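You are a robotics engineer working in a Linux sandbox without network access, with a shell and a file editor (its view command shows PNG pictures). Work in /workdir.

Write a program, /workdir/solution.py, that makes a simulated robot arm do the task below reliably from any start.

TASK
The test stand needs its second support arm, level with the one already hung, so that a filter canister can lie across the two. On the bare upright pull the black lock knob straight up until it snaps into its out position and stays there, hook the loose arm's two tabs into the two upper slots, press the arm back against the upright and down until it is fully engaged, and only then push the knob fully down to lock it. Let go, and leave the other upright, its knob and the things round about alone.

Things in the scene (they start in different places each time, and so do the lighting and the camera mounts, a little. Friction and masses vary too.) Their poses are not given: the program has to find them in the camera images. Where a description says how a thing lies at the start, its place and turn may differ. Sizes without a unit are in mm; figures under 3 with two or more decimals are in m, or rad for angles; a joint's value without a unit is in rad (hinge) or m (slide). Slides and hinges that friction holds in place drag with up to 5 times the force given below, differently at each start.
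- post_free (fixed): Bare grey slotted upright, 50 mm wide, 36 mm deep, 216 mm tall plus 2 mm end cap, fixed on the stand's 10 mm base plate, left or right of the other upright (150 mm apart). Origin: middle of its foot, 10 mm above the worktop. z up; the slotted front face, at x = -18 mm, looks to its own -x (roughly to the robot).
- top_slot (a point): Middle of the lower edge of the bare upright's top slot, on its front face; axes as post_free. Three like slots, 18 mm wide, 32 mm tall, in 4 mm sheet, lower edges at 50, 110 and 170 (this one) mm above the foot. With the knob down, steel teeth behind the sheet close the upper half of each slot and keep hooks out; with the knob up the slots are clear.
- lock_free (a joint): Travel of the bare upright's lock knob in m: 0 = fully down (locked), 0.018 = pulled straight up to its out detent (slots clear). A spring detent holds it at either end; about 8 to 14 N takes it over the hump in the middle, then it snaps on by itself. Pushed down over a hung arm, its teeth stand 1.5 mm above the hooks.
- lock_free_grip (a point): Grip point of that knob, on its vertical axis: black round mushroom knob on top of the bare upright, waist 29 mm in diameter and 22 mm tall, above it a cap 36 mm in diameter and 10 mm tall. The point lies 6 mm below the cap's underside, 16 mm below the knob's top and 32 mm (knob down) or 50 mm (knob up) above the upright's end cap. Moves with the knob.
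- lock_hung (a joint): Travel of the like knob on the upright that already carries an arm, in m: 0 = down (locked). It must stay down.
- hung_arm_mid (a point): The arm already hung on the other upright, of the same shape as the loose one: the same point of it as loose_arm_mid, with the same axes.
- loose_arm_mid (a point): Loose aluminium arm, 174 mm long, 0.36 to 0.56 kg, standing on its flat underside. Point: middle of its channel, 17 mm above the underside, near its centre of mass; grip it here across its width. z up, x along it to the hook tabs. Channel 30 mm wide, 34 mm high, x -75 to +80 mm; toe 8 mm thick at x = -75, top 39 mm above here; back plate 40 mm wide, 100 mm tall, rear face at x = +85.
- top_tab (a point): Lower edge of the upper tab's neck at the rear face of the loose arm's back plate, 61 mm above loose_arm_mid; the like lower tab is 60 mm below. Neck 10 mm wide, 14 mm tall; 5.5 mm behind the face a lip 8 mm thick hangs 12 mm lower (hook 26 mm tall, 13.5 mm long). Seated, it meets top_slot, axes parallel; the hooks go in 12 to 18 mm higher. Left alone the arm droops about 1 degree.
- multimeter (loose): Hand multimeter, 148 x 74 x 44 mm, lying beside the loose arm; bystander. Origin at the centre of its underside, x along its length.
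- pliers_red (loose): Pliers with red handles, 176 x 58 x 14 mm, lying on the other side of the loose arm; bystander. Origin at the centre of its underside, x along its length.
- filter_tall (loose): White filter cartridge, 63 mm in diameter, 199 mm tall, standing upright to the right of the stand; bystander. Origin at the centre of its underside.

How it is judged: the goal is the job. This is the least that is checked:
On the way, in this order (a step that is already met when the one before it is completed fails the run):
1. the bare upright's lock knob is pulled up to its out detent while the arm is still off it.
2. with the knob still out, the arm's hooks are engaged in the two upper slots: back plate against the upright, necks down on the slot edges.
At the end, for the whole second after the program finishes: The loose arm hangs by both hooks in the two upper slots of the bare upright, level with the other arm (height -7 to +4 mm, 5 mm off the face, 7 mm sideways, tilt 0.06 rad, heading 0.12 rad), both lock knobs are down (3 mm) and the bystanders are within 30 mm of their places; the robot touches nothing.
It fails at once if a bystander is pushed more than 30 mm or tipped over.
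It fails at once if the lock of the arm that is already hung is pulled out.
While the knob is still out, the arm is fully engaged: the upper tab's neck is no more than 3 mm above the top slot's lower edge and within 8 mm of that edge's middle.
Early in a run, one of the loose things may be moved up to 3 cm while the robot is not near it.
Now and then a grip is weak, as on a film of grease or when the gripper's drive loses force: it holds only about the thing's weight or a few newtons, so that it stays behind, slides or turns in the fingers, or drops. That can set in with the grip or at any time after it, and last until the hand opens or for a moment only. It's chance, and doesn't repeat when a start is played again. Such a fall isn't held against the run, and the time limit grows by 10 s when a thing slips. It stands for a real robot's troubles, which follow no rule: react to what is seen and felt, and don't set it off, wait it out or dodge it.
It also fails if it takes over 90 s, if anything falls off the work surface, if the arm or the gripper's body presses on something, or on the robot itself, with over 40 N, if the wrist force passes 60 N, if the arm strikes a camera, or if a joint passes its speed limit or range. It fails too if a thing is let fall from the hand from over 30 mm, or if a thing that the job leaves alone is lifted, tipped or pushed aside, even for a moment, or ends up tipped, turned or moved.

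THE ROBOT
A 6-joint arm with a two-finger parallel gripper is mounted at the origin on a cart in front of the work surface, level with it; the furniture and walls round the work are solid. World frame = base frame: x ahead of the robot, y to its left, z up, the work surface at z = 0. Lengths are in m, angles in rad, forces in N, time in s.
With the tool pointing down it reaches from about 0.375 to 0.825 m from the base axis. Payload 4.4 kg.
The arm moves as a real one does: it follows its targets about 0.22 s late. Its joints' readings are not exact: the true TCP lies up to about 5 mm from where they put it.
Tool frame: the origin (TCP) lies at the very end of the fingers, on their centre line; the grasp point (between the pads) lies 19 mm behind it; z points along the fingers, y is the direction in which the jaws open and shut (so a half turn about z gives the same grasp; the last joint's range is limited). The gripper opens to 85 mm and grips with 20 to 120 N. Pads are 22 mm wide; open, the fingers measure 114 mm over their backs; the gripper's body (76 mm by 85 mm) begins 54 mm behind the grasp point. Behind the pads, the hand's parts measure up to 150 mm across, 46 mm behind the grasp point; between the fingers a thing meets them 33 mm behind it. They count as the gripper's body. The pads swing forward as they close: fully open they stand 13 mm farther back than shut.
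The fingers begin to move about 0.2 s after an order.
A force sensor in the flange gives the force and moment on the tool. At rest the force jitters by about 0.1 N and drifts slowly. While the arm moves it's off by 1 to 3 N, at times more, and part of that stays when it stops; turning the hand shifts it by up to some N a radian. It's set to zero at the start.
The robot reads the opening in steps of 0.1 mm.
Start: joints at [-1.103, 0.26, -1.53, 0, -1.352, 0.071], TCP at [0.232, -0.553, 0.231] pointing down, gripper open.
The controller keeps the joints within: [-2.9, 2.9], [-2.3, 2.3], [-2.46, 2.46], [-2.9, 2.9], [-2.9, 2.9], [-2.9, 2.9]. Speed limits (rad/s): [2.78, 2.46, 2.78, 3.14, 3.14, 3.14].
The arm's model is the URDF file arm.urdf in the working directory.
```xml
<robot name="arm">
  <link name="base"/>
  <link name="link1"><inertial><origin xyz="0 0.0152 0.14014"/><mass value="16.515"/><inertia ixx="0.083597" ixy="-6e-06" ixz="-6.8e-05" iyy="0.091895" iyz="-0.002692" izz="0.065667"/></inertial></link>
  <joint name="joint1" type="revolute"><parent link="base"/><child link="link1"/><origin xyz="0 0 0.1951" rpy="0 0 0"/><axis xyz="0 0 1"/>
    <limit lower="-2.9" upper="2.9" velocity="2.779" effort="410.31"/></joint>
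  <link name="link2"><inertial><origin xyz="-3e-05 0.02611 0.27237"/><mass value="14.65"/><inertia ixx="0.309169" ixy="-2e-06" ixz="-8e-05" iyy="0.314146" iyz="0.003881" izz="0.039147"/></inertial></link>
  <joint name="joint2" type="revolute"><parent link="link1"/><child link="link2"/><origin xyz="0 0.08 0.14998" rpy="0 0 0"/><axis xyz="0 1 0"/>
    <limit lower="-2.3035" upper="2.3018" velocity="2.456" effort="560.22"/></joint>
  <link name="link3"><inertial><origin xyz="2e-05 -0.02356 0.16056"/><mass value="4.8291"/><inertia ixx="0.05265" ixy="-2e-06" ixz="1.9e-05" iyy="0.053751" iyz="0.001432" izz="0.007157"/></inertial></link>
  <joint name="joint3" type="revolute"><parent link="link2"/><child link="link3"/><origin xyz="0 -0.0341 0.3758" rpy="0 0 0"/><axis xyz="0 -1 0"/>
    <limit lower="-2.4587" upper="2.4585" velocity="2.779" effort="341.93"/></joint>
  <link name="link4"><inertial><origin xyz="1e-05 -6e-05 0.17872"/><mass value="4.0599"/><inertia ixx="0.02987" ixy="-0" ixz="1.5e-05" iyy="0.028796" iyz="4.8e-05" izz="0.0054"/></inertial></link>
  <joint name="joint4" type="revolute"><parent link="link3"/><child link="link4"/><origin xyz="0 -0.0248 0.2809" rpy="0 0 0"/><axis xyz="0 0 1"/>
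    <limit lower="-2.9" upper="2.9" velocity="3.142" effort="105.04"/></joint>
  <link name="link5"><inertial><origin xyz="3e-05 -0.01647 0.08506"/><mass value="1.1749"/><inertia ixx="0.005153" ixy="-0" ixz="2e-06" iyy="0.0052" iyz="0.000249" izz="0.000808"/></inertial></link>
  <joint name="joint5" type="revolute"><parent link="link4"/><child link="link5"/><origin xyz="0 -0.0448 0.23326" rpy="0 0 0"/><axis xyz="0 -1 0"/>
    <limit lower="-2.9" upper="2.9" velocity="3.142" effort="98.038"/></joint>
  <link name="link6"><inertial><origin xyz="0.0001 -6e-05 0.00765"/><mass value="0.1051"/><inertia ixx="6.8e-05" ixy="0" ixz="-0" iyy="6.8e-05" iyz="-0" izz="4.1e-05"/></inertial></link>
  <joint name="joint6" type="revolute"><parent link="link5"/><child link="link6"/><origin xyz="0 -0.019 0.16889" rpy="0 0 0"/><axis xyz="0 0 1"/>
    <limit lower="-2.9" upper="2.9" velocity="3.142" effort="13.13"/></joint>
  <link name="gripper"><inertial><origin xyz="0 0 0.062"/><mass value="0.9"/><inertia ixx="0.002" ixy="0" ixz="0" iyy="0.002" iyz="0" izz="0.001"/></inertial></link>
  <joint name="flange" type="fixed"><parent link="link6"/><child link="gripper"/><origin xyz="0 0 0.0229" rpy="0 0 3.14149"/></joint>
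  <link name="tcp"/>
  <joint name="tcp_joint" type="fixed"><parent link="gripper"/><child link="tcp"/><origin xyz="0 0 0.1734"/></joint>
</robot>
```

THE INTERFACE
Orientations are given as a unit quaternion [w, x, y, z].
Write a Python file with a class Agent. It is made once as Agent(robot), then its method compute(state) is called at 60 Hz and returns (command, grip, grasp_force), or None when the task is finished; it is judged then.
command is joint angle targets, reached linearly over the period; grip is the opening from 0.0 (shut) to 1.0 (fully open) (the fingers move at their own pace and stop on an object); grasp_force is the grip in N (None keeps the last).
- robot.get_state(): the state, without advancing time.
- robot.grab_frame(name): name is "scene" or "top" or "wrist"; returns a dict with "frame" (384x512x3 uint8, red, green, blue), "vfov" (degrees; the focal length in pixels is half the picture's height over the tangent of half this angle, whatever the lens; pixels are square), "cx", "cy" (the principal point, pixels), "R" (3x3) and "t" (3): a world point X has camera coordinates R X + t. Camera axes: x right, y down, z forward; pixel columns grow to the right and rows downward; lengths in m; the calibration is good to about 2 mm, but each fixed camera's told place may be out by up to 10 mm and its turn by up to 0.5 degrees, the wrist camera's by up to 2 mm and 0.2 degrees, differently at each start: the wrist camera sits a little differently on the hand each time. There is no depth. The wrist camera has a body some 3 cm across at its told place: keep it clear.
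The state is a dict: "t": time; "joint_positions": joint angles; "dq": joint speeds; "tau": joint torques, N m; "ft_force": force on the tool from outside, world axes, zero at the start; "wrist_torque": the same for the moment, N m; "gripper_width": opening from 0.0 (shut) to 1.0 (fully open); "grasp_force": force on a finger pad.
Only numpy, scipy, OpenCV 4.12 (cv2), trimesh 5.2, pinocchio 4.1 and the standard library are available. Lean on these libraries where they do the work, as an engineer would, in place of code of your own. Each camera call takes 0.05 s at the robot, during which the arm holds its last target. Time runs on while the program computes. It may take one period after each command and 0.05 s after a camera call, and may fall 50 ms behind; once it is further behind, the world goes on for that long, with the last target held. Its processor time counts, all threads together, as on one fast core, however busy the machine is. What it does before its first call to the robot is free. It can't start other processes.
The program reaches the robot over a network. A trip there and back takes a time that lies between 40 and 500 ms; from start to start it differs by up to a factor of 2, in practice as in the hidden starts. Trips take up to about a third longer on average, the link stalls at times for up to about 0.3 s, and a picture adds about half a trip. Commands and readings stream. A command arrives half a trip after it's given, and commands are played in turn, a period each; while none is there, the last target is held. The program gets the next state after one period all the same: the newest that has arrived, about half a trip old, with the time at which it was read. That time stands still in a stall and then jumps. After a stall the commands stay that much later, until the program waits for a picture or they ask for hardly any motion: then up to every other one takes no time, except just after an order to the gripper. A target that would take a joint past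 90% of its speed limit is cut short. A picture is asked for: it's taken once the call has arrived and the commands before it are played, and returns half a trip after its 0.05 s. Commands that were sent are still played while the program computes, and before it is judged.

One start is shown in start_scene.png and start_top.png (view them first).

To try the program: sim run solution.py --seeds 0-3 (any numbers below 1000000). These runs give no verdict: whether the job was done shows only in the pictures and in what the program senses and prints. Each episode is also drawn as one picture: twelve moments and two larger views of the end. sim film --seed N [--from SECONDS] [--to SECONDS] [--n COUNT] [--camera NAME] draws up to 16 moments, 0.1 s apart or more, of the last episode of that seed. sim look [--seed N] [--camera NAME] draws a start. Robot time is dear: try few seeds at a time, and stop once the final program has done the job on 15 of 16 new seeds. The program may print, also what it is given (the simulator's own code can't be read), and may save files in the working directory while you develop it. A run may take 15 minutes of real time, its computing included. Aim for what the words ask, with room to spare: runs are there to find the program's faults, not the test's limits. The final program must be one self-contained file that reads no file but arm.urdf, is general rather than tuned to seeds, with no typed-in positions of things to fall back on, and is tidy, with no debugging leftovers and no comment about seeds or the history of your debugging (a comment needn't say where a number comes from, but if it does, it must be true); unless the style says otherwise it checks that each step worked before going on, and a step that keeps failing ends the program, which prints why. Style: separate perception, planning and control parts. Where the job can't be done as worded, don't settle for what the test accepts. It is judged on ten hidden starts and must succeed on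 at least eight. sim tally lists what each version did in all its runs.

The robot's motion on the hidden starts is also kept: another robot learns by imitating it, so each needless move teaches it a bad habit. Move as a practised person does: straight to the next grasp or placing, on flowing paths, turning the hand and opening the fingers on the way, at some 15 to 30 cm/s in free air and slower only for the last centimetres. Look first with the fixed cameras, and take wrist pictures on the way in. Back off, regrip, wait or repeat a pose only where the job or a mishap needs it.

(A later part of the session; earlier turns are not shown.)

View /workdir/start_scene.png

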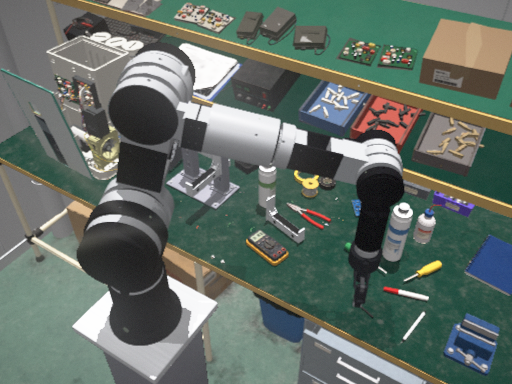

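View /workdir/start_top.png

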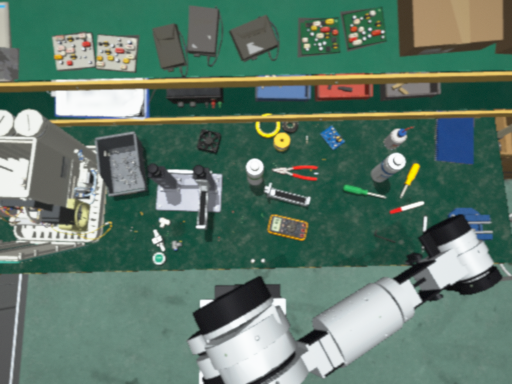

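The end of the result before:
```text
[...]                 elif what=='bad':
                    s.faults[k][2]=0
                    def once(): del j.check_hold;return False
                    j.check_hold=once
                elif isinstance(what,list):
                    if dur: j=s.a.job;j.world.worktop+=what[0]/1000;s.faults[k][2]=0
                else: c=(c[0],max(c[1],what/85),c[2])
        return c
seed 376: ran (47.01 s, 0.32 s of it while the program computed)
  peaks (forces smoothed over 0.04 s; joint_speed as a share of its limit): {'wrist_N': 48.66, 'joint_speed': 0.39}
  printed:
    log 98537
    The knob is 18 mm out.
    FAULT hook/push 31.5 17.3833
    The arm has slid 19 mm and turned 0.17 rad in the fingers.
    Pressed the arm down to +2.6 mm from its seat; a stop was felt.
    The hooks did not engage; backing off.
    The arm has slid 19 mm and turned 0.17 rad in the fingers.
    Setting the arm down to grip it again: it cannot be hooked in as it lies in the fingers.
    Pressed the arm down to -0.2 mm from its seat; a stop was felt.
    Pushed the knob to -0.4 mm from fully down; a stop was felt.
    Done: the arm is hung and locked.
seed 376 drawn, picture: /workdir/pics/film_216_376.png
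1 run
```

```bash
cd /workdir && cp solution.py dev/v3.py && sim run solution.py --seeds 400-407
```

```text
seed 400: ran (26.22 s, 0.27 s of it while the program computed)
  peaks (forces smoothed over 0.04 s; joint_speed as a share of its limit): {'wrist_N': 27.74, 'joint_speed': 0.23}
  printed:
    The knob is 17 mm out.
    Pressed the arm down to -0.8 mm from its seat; a stop was felt.
    Pushed the knob to +0.2 mm from fully down; a stop was felt.
    Done: the arm is hung and locked.
seed 401: ran (24.25 s, 0.34 s of it while the program computed)
  peaks (forces smoothed over 0.04 s; joint_speed as a share of its limit): {'wrist_N': 27.01, 'joint_speed': 0.24}
  printed:
    The knob is 18 mm out.
    Pressed the arm down to -0.3 mm from its seat; a stop was felt.
    Pushed the knob to +0.5 mm from fully down; a stop was felt.
    Done: the arm is hung and locked.
seed 402: ran (25.07 s, 0.21 s of it while the program computed)
  peaks (forces smoothed over 0.04 s; joint_speed as a share of its limit): {'wrist_N': 35.06, 'joint_speed': 0.71}
  printed:
    The knob is 18 mm out.
    Pressed the arm down to -0.6 mm from its seat; a stop was felt.
    Pushed the knob to +0.4 mm from fully down; a stop was felt.
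    Done: the arm is hung and locked.
seed 403: stopped at 12.63 s: the force at the wrist passed 60 N (12.63 s, 0.33 s of it while the program computed)
  peaks (forces smoothed over 0.04 s; joint_speed as a share of its limit): {'wrist_N': 66.49, 'joint_speed': 0.24}
  printed:
    The knob is 19 mm out.
seed 404: ran (26.38 s, 0.26 s of it while the program computed)
  peaks (forces smoothed over 0.04 s; joint_speed as a share of its limit): {'wrist_N': 37.31, 'joint_speed': 0.47}
  printed:
    The knob is 18 mm out.
    Pressed the arm down to -0.2 mm from its seat; a stop was felt.
    Pushed the knob to -0.7 mm from fully down; a stop was felt.
    Done: the arm is hung and locked.
seed 405: ran (27.72 s, 0.4 s of it while the program computed)
  peaks (forces smoothed over 0.04 s; joint_speed as a share of its limit): {'wrist_N': 33.34, 'joint_speed': 0.46}
  printed:
    The knob is 19 mm out.
    Pressed the arm down to -1.4 mm from its seat; a stop was felt.
    Pushed the knob to -0.3 mm from fully down; a stop was felt.
    Done: the arm is hung and locked.
seed 406: ran (25.27 s, 0.39 s of it while the program computed)
  peaks (forces smoothed over 0.04 s; joint_speed as a share of its limit): {'wrist_N': 27.14, 'joint_speed': 0.62}
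  printed:
    The knob is 18 mm out.
    Pressed the arm down to -0.5 mm from its seat; a stop was felt.
    Pushed the knob to +0.1 mm from fully down; a stop was felt.
    Done: the arm is hung and locked.
seed 407: ran (27.01 s, 0.25 s of it while the program computed)
  peaks (forces smoothed over 0.04 s; joint_speed as a share of its limit): {'wrist_N': 30.15, 'joint_speed': 0.24}
  printed:
    The knob is 18 mm out.
    Pressed the arm down to -0.2 mm from its seat; a stop was felt.
    Pushed the knob to +0.2 mm from fully down; a stop was felt.
    Done: the arm is hung and locked.
seed 400 drawn, picture: /workdir/pics/film_224_400.png
seed 401 drawn, picture: /workdir/pics/film_224_401.png
seed 402 drawn, picture: /workdir/pics/film_224_402.png
seed 403 drawn, picture: /workdir/pics/film_224_403.png
seed 404 drawn, picture: /workdir/pics/film_224_404.png
seed 405 drawn, picture: /workdir/pics/film_224_405.png
seed 406 drawn, picture: /workdir/pics/film_224_406.png
seed 407 drawn, picture: /workdir/pics/film_224_407.png
8 run
```

View /workdir/pics/film_224_403.png

```bash
cd /workdir && sim film --seed 403 --from 10.5 --to 12.7 --n 12 --camera wrist; sed -n 700,885p solution.py
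```

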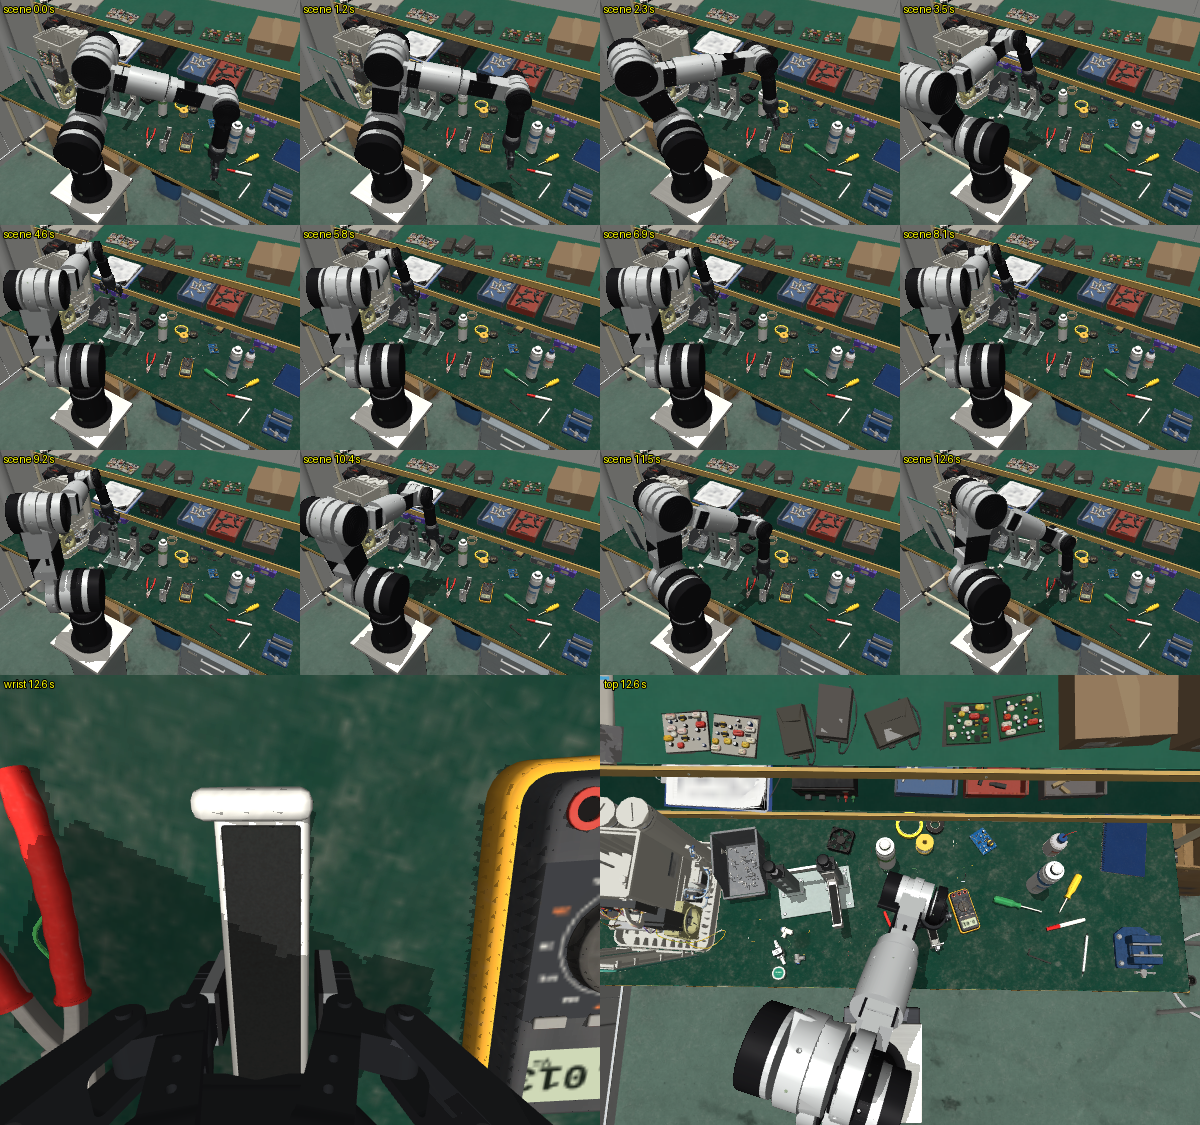

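```text
picture: /workdir/pics/part_1_403.png


class BadHold(Exception):
    """The arm is still in the fingers, but cannot be hung as it is held."""


class Controller:
    """Plays a queue of hand poses through a smoothing window, and watches force and grip."""

    WINDOW = np.hanning(22)[1:-1] / np.hanning(22).sum()

    def __init__(self, robot, kinematics):
        self.robot, self.kinematics = robot, kinematics
        self.state = robot.get_state()
        self.joints = np.array(self.state["joint_positions"], float)
        self.queue = deque()
        self.recent = deque(maxlen=len(self.WINDOW))
        self.forces = deque(maxlen=8)
        self.lead, self.wanted_lead = np.zeros(6), np.zeros(6)
        self.opening, self.grip_force = FULL_OPENING, 40.0
        self.holding = self.grip_faltered = False
        self.halt(self.hand())

    def sense(self, state):
        self.state = state
        self.forces.append(np.array(state["ft_force"], float))

    def frame(self):
        return self.kinematics.forward(np.array(self.state["joint_positions"], float))

    def hand(self):
        return hand_pose(self.frame())

    def width(self):
        return self.state["gripper_width"] * FULL_OPENING

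    def grip_is_weak(self):
        return self.state["grasp_force"] < 0.65 * self.grip_force

    def goal(self):
        return (self.queue or self.recent)[-1].copy()

    def picture(self, name):
        shot = self.robot.grab_frame(name)
        self.sense(self.robot.get_state())
        return shot

    def halt(self, pose):
        self.queue.clear()
        self.recent.extend([pose] * len(self.WINDOW))

    def add(self, poses, speed):
        """Queue a straight move to a pose, or a curve through several; a fast one eases off at its end."""
        poses = np.vstack([self.goal(), poses])
        steps = np.diff(poses, axis=0)
        lengths = np.linalg.norm(steps[:, :3], axis=1)
        speeds = np.minimum(speed, 0.07 + 3 * np.cumsum(lengths[::-1])[::-1])
        turns = np.maximum(np.abs(steps[:, 3] - np.diff(np.arctan2(poses[:, 1], poses[:, 0]))), np.abs(steps[:, 4]))
        durations = np.maximum(lengths / speeds, turns / TURN_RATE)
        times = np.r_[0, np.cumsum(durations + 1e-9)]
        ticks = np.linspace(0, times[-1], max(1, round(times[-1] / PERIOD)) + 1)[1:]
        self.queue.extend(np.stack([np.interp(ticks, times, axis) for axis in poses.T], 1))

    def steer(self, goal):
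        """Bend the queued motion so that it ends at a corrected goal."""
        change = goal - self.goal()
        ticks = 1 + int(max(np.linalg.norm(change[:3]) / 0.1, np.abs(change[3:]).max() / 0.7) / PERIOD)
        poses = list(self.queue) + [self.goal()] * max(0, ticks - len(self.queue))
        self.queue = deque(pose + change * min(1, (k + 1) / ticks) for k, pose in enumerate(poses))

    def tick(self):
        self.recent.append(self.queue.popleft() if self.queue else self.recent[-1])
        self.joints = self.kinematics.inverse(self.target(), self.joints)
        self.lead += np.clip(self.wanted_lead - self.lead, -0.001, 0.001)
        yield self.command()
        self.grip_faltered = self.holding and (self.grip_faltered or self.grip_is_weak())
        if self.holding and self.width() < 22 * MM:
            self.holding = False
            raise Dropped("it has left the fingers")

    def until(self, condition, timeout=np.inf):
        """Go on until the condition holds (True) or the queue has been empty for `timeout` (False)."""
        idle = 0
        while not condition():
            if idle > timeout:
                return False
            read_at = self.state["t"]
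            yield from self.tick()
            if not self.queue and self.state["t"] > read_at:
                idle += PERIOD
        return True

    def abandon(self):
        """Come smoothly to rest, giving up the queued motion."""
        self.queue.clear()

    def play(self):
        yield from self.until(lambda: not self.queue)

    def approach(self, distance):
        """Go on until the hand itself is within a distance of the queue's end."""
        goal = self.goal()
        yield from self.until(lambda: np.linalg.norm(self.hand()[:3] - goal[:3]) < distance, 1.5)

    def settle(self):
        """Go on until the hand has taken the place and the turn of the queue's end."""
        goal = self.goal()
        yield from self.until(lambda: np.all(np.abs(self.hand() - goal) < (0.003, 0.003, 0.003, 0.01, 0.01)), 1.0)

    def force(self):
        return np.mean(self.forces, 0)

    def push(self, direction, end, speed, limit, zero, lean=None):
        """Play the queue, then go on at `speed`, until the hand passes the pose `end` (False) or is
        resisted by `limit` newtons (True). In contact the joints stick, so the target may have to lead.

        `zero` is the force reading out of contact. With `lean`, a direction, the hand keeps a light
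        pressure that way. The target waits while no new reading arrives. Once the grip has faltered,
        contact may come anywhere, so the faster queued motion is given up.
        """
        stamps = deque(maxlen=4)
        while (end - self.hand()) @ direction > 0:
            load = zero - self.forces[-1]
            if load @ direction[:3] > limit or np.linalg.norm(load) > 45 or (self.target() - end) @ direction > 20 * MM:
                self.stop(direction)
                return True
            stamps.append(self.state["t"])
            if len(stamps) == stamps.maxlen and stamps[0] == stamps[-1]:
                yield self.command()
                continue
            if self.grip_faltered:
                self.queue.clear()
            if not self.queue:
                self.queue.append(self.goal() + direction * speed * PERIOD)
            if lean is not None:
                self.shift(lean * np.clip(0.15 * (LIGHT_PRESSURE - load @ lean[:3]), -4, 1.5) * MM * PERIOD)
            yield from self.tick()
        return False

    def take_up_friction(self, direction):
        """In contact the servo keeps pushing each joint the way it last went: lead those that must turn back."""
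        pushing = np.clip((self.state["tau"] - self.kinematics.gravity(self.joints)) / JOINT_FRICTION, -1, 1)
        here, there = (self.kinematics.inverse(self.target() + way * direction, self.joints) for way in (0, 10 * MM))
        travel = there - here
        self.wanted_lead = STICK_ANGLE * (np.clip(travel / 0.002, -1, 1) - pushing) * (np.abs(travel) > 0.0005)

    def stop(self, direction):
        """Take the target back to where the hand has got to along a direction."""
        self.halt(self.target() - direction * ((self.target() - self.hand()) @ direction))

    def target(self):
        return self.WINDOW @ np.array(self.recent)

    def shift(self, change):
        self.queue = deque(pose + change for pose in self.queue)
        self.recent.extend([pose + change for pose in self.recent])

    def command(self):
        return self.joints + self.lead, self.opening / FULL_OPENING, self.grip_force

    def grip(self, force, size):
        """Shut the fingers, gently as they meet a thing of the given size; return the width at which they stop."""
        self.opening, self.grip_force = min(self.opening, size + 5 * MM), force
        readings = deque(maxlen=5)

        def stopped():
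            self.opening = max(0.0, self.opening - 0.06 * PERIOD)
            if not readings or self.state["t"] > readings[-1][0]:
                readings.append((self.state["t"], self.width()))
            return len(readings) == 5 and self.width() < size + MM and readings[0][1] - self.width() < 0.3 * MM

        yield from self.until(stopped, 2.0)
        self.opening = 0.0
        return self.width()

    def release(self, opening):
        self.holding, self.opening = False, opening
        yield from self.until(lambda: self.width() > opening - 12 * MM, 2.0)
        self.wanted_lead = np.zeros(6)


# ---------------------------------------------------------------------------------------------
# The job
# ---------------------------------------------------------------------------------------------

class Job:
```

View /workdir/pics/part_1_403.png

```bash
cd /workdir && cat dev/rec.py dev/show.py; sed -n 315,520p solution.py
```

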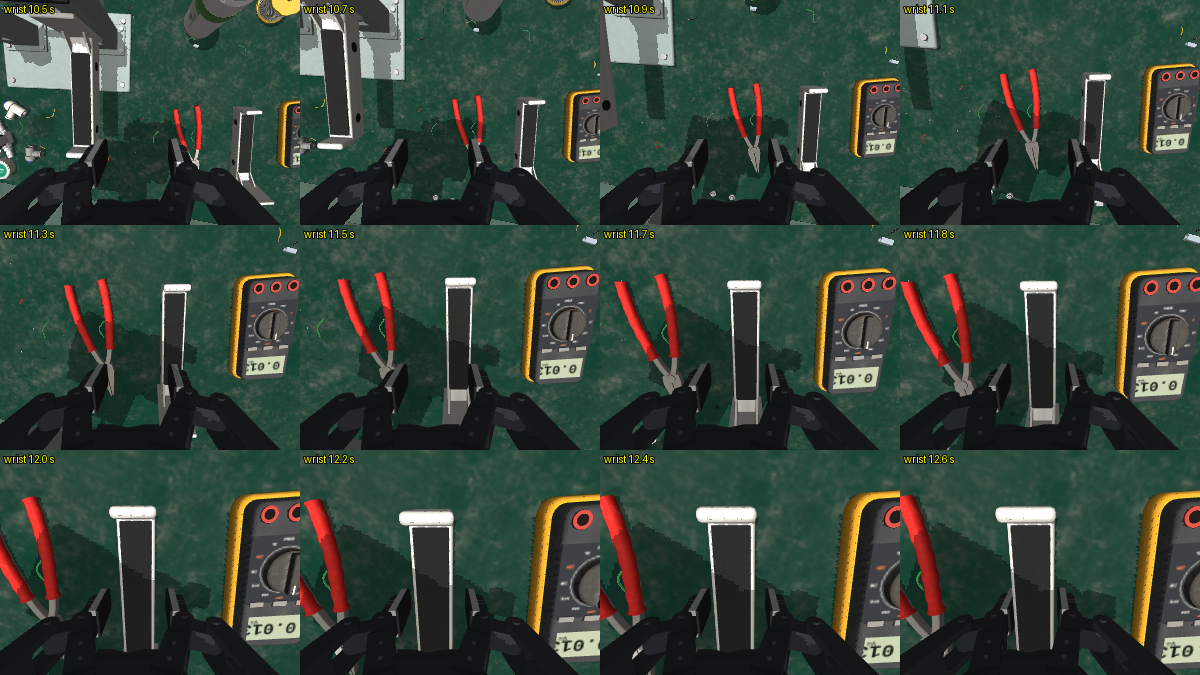

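```text
"""Development harness: runs solution.py and records states, commands, pictures and fits."""
import sys,pickle,os,time,hashlib,importlib.util
import numpy as np
np.set_printoptions(precision=3,suppress=True,linewidth=200)
spec=importlib.util.spec_from_file_location('solution','/workdir/solution.py');S=importlib.util.module_from_spec(spec);spec.loader.exec_module(S)
class Tap:
    def __init__(s,r): s.r=r;s.f=None;s.pend=[]
    def put(s,*x):
        if s.f: pickle.dump(x,s.f);s.f.flush()
        else: s.pend.append(x)
    def get_state(s): return s.r.get_state()
    def grab_frame(s,n):
        f=s.r.grab_frame(n)
        if s.f is None and n=='top':
            tag=hashlib.md5(np.round(f['t'],5).tobytes()).hexdigest()[:5];print('log',tag)
            s.f=open(f'/workdir/data/run_{tag}.pkl','wb')
            for x in s.pend: s.put(*x)
        s.put('pic',n,f,s.r.get_state());return f
_ref=S.refine
class Agent:
    def __init__(s,r):
        s.tap=Tap(r)
        def refine(model,view,*a,**k):
            f=_ref(model,view,*a,**k);s.tap.put('fit',f.pose.homogeneous,f.quality,f.count,model.outline(view,f.pose).pixels);return f
        S.refine=refine
        s.a=S.Agent(s.tap)
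    def compute(s,st):
        t=time.process_time();c=s.a.compute(st);g=s.a.commands;names=[]
        while g is not None and getattr(g,'gi_code',None): names.append(g.gi_code.co_name);g=g.gi_yieldfrom
        s.tap.put('tick',st,c,'/'.join(names[1:-1]),time.process_time()-t);return c
import sys,pickle;sys.path.insert(0,'/workdir')
from solution import *
np.set_printoptions(precision=3,suppress=True,linewidth=220)
def load(tag):
    f=open(f'/workdir/data/run_{tag}.pkl','rb');L=[]
    while 1:
        try:L.append(pickle.load(f))
        except Exception:return L
if __name__=='__main__':
    L=load(sys.argv[1]);K=Kinematics();ims=[];last=None;k=0
    t0,t1,step=(float(sys.argv[2]),float(sys.argv[3]),int(sys.argv[4])) if len(sys.argv)>2 else (0,0,1)
    for e in L:
        if e[0]=='pic':
            print('  PIC',len(ims),e[1],e[3]['t']);ims.append(cv2.resize(e[2]['frame'],None,fx=1.5,fy=1.5));best=-1;raw=ims[-1].copy()
        elif e[0]=='fit':
            P=pin.SE3(e[1]);print('     fit',P.translation,pin.rpy.matrixToRpy(P.rotation),round(e[2],2),e[3])
            if e[2]>best:
                best=e[2];ims[-1]=raw.copy()
                for q in e[4]:cv2.circle(ims[-1],(int(q[0]*1.5+.75),int(q[1]*1.5+.75)),1,(255,0,255),-1)
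        elif e[2] is not None:
            st=e[1];k+=1
            if e[3]!=last or (t0<=st['t']<=t1 and k%step==0) or e[4]>.03:
                h=hand_pose(K.forward(st['joint_positions']));c=hand_pose(K.forward(e[2][0]))
                print('%.2f'%st['t'],e[3],h,((c-h)[:3]*1000).round(1),'F',st['ft_force'].round(1),'M',st['wrist_torque'].round(2),'w %.1f g %.0f'%(st['gripper_width']*85,st['grasp_force']),'cpu %.0f'%(e[4]*1000))
            last=e[3]
    ims=ims[:15];ims+=[0*ims[0]]*(-len(ims)%3)
    cv2.imwrite('/workdir/pics/m.png',np.vstack([np.hstack(ims[i:i+3]) for i in range(0,len(ims),3)])[...,::-1])
class Perception:
    """Keeps the estimates of the stand, the loose arm and the tall bystanders."""

    ON_TABLE = np.array([0.02, 0.02, 1e-4, 1e-4, 1e-4, 0.2])
    NEAR_TABLE = np.array([0.02, 0.02, 0.004, 0.003, 0.003, 0.1])
    GOOD = 0.6
    # What counts as grey: most saturation, least brightness. Stricter limits shed glare and dark neighbours.
    GREYS = ((0.24, 0), (0.16, 0), (0.2, 75), (0.1, 0))

    def __init__(self):
        self.stand_models = {side: Model(stand_solids(side), 7 * MM) for side in (1, -1)}
        self.arm_model = Model(arm_solids(), 3 * MM)
        self.filter_model = Model(filter_solids(), 10 * MM)
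        self.knob_model = Model(knob_cap_solids(), MM, cutoff=-5 * MM)
        self.pad_model = Model(pad_solids(), MM)
        self.mount, self.mount_error = None, placed()
        self.stand = self.stand_from_top = self.side = self.arm = self.worktop = None
        self.arm_has_fallen = False
        self.filters = []

    def calibrate_wrist(self, shot, hand):
        """From a picture at rest with open fingers: where the camera sits on the hand, and its error."""
        view = View(shot)
        self.mount = view.from_world * hand
        fit = refine(self.pad_model, view, hand, np.array([2 * MM, 2 * MM, 2 * MM, 1e-4, 1e-4, 1e-4]), (7, 5, 3, 2))
        if fit.quality > 0.4:
            self.mount_error = placed(*np.clip(hand.actInv(fit.pose).translation, -2.5 * MM, 2.5 * MM))

    def wrist_view(self, shot, opening):
        """The corrected view, and the hand's frame when it was taken."""
        view = View(shot, hand_mask(opening))
        hand = view.from_world.inverse() * self.mount
        view.from_world = self.mount * self.mount_error * hand.inverse()
        return view, hand

    def find_things(self, view):
        """Find the stand, the loose arm and the filter in a picture from above."""
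        if not all(any(find(view, grey) for grey in self.GREYS) for find in (self.find_stand, self.find_arm)):
            return False
        self.find_filters(view)
        return True

    def find_stand(self, view, grey):
        shifts = twists(x=(0.048, 0.008), y=(0.048, 0.008), yaw=(0.14, 0.07))
        guesses = [placed(*centre[:2], 0, yaw) * placed(0.02)
                   for centre, _ in grey_blobs(view, grey, 0.07, (0.015, 0.08), 0.05) for yaw in (-0.35, 0, 0.35)]
        matches = [(*scan(model, view, guess, shifts, 1.5), side)
                   for guess in guesses for side, model in self.stand_models.items()]
        matches.sort(key=lambda match: -match[0])
        fits = [(refine(self.stand_models[side], view, pose, self.ON_TABLE, (3, 2, 2)), side)
                for _, pose, side in matches[:3]]
        fit, side = max(fits, key=lambda pair: pair[0].quality, default=(None, None))
        if fit is None or fit.quality < 0.69:
            return False
        self.stand, self.stand_from_top, self.side = fit.pose, fit.pose, side
        return True

    def find_arm(self, view, grey):
        shifts = twists(x=(0.03, 0.005), y=(0.02, 0.004), yaw=(0.18, 0.06))
        blobs = list(grey_blobs(view, grey, 0.015, (0.002, 0.02), 0.03))
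        for turns in (2, 16):
            guesses = [placed(*centre[:2], ARM_MID_HEIGHT, axis + 2 * np.pi * k / turns) * placed(-0.012)
                       for centre, axis in blobs for k in range(turns)]
            matches = sorted((scan(self.arm_model, view, guess, shifts, 1.0) for guess in guesses), key=lambda m: -m[0])
            fits = [(score, refine(self.arm_model, view, pose, self.ON_TABLE, (2, 2))) for score, pose in matches[:3]]
            score, fit = max(fits, key=lambda pair: pair[0] + pair[1].quality, default=(0, None))
            if score > 0.55 and fit.quality > self.GOOD:
                self.arm = fit.pose
                return True
        return False

    def filter_near(self, view, point):
        score, pose = scan(self.filter_model, view, placed(*point[:2]), twists(x=(0.03, 0.005), y=(0.03, 0.005)), 1.0)
        return pose.translation[:2] if score > 0.87 else None

    def find_filters(self, view):
        self.filters = []
        for grey in self.GREYS:
            for centre, _ in grey_blobs(view, grey, 0.045, (0.002, 0.012), 0.15):
                if any(np.linalg.norm(centre[:2] - known) < 0.05 for known in self.filters):
                    continue
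                found = self.filter_near(view, centre)
                if found is not None and np.linalg.norm(found - self.stand.translation[:2]) > 0.15:
                    self.filters.append(found)

    def follow_loose_things(self, view):
        """Allow for things that have been moved a little (those that the robot hides keep their places), and for
        the top camera's error, which the wrist camera's fit of the stand has shown."""
        shifts = twists(x=(0.035, 0.005), y=(0.036, 0.004), yaw=(0.24, 0.06))
        score, pose = scan(self.arm_model, view, self.arm, shifts, 1.0)
        fit = refine(self.arm_model, view, pose, self.ON_TABLE, (2, 2))
        if score > 0.55 and fit.quality > self.GOOD:
            self.arm = fit.pose
        found = [self.filter_near(view, centre) for centre in self.filters]
        error = (self.stand.translation - self.stand_from_top.translation)[:2]
        self.filters = [(old if new is None else new) + error for old, new in zip(self.filters, found)]
        self.arm = placed(*error) * self.arm

    def track_stand(self, view):
        shifts = twists(x=(0.032, 0.004), y=(0.032, 0.004), yaw=(0.03, 0.03))
        return self.refit_stand(view, scan(self.stand_models[self.side], view, self.stand, shifts, 2.5)[1])

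    def refit_stand(self, view, guess):
        fit = refine(self.stand_models[self.side], view, guess, self.NEAR_TABLE, (8, 5, 3, 2))
        if fit.quality < self.GOOD or fit.count < 80:
            return False
        self.stand = fit.pose
        return True

    def knob_travel(self, view):
        """How far the bare upright's knob is out, from a wrist picture above it; None if it is not seen."""
        travels = np.arange(-4, 25) * MM
        shifts = twists(y=(MM, 0.5 * MM))
        post = self.stand * placed(y=self.side * POST_OFFSET)
        scores = np.array([scan(self.knob_model, view, post * placed(z=z), shifts, 1.0)[0] for z in travels])
        weights = np.maximum(scores - 0.7 * scores.max(), 0)
        return weights @ travels / weights.sum() if scores.max() > 0.3 else None

    def track_arm(self, view):
        """Refine the standing arm's pose in a wrist picture, trying it end for end if need be."""
        flipped = self.arm * placed(0.015, yaw=np.pi)
        for guess, span in ((self.arm, 0.02), (self.arm, 0.05), (flipped, 0.04)):
            shifts = twists(x=(span, 0.004), y=(span, 0.003), yaw=(4 * span, 0.04))
            _, pose = scan(self.arm_model, view, guess, shifts, 2.0)
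            fit = refine(self.arm_model, view, pose, self.NEAR_TABLE, (6, 4, 2, 2), self.arm_has_fallen)
            if fit.quality > 0.72 and fit.count > 100:
                self.arm = fit.pose
                return True
        return False

    def find_fallen_arm(self, view, near):
        """Search a wrist picture round a point for the arm, upright or on a flank; return its pose or None."""
        coarse = twists(x=(0.16, 0.008), y=(0.16, 0.008))
        matches = []
        for roll, yaw in itertools.product((0, np.pi / 2, -np.pi / 2), np.arange(0, 2 * np.pi, 0.13)):
            guess = placed(*near[:2], ARM_MID_HEIGHT, yaw, 0, roll)
            shifts = np.float32(np.c_[coarse[:, :3] @ placed(roll=roll).rotation, coarse[:, 3:]])
            matches.append(scan(self.arm_model, view, guess, shifts, 2.5))
        matches.sort(key=lambda match: -match[0])
        spread = np.array([0.01, 0.01, 0.01, 0.05, 0.05, 0.1])
        fit = max((refine(self.arm_model, view, pose, spread, (8, 6, 4, 3, 2, 2), True) for _, pose in matches[:12]),
                  key=lambda f: f.quality * (f.count > 100))
        return fit.pose if fit.quality > 0.68 else None

    def arm_near(self, view, expected):
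        """The arm's pose if it is at or near the expected one (slid or turned in the fingers), else None."""
        spread = np.array([0.004, 0.002, 0.003, 0.004, 0.015, 0.02])
        fit = refine(self.arm_model, view, expected, spread, (6, 4, 2, 2), True)
        if fit.quality < 0.75:
            shifts = twists(x=(0.012, 0.003), z=(0.016, 0.004), pitch=(0.15, 0.05))
            _, pose = scan(self.arm_model, view, expected, shifts, 2.0)
            fit = max(fit, refine(self.arm_model, view, pose, spread * (3, 1, 3, 1, 4, 1), (6, 4, 2, 2), True),
                      key=lambda f: f.quality)
        return fit.pose if fit.quality > self.GOOD and fit.count > 30 else None


# ---------------------------------------------------------------------------------------------
# Planning. A hand pose is [x, y, z, yaw, tilt] of the grasp point: yaw is the direction of the
# camera's side of the hand, tilt swings the fingers that way from straight down.
# ---------------------------------------------------------------------------------------------

TIP = 19 * MM
FULL_OPENING = 85 * MM
PAD_WIDTH = 22 * MM
KNOB_TILT = 0.3
UP = np.array([0, 0, 1.0, 0, 0])

HAND_SPHERES = np.array([(0, 25, 6, 18), (0, -25, 6, 18), (0, 48, -46, 27), (0, -48, -46, 27), (0, 0, -90, 48),
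                         (0, 0, -140, 48), (0, 0, -200, 55), (79, 12, -123, 22)]) * MM
ARM_SPHERES = np.array([(x, 0, 0, 23) for x in (-62, -30, 0, 30, 62)]
                       + [(-70, 0, 28, 18), (84, 0, 0, 22), (84, 0, 35, 22), (84, 0, 66, 22)]) * MM


def hand_rotations(poses):
    cy, sy, ct, st = np.cos(poses[..., 3]), np.sin(poses[..., 3]), np.cos(poses[..., 4]), np.sin(poses[..., 4])
    rows = (cy * ct, sy, cy * st), (sy * ct, -cy, sy * st), (st, 0 * st, -ct)
    return np.stack([np.stack(row, -1) for row in rows], -2)


def hand_frame(pose):
    return pin.SE3(hand_rotations(pose), pose[:3].copy())


def hand_pose(frame, pivot=np.zeros(3)):
    """The hand pose nearest to a frame that keeps `pivot` (a point in the hand) in its place."""
    x, y, z = frame.rotation.T
    bearing = np.arctan2(frame.translation[1], frame.translation[0]) + 0.09
    pose = np.array([0, 0, 0, bearing + wrap(np.arctan2(y[0], -y[1]) - bearing), np.arctan2(x[2], -z[2])])
    pose[:3] = apply(frame, pivot) - hand_rotations(pose) @ pivot
    return pose


def hand_at(point, yaw, tilt):
    return hand_pose(hand_frame(np.array([*point, yaw, tilt])))


def in_jaw_plane(motion):
    """The part of a motion of the arm that shut jaws allow: along it, up, and in pitch."""
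    return placed(motion.translation[0], 0, motion.translation[2], pitch=pin.rpy.matrixToRpy(motion.rotation)[1])


def along(frame, x=0.0, y=0.0, z=0.0):
    """A shift along a frame's axes, to be added to a hand pose."""
    return np.append(frame.rotation @ np.array([x, y, z]), (0, 0))
```

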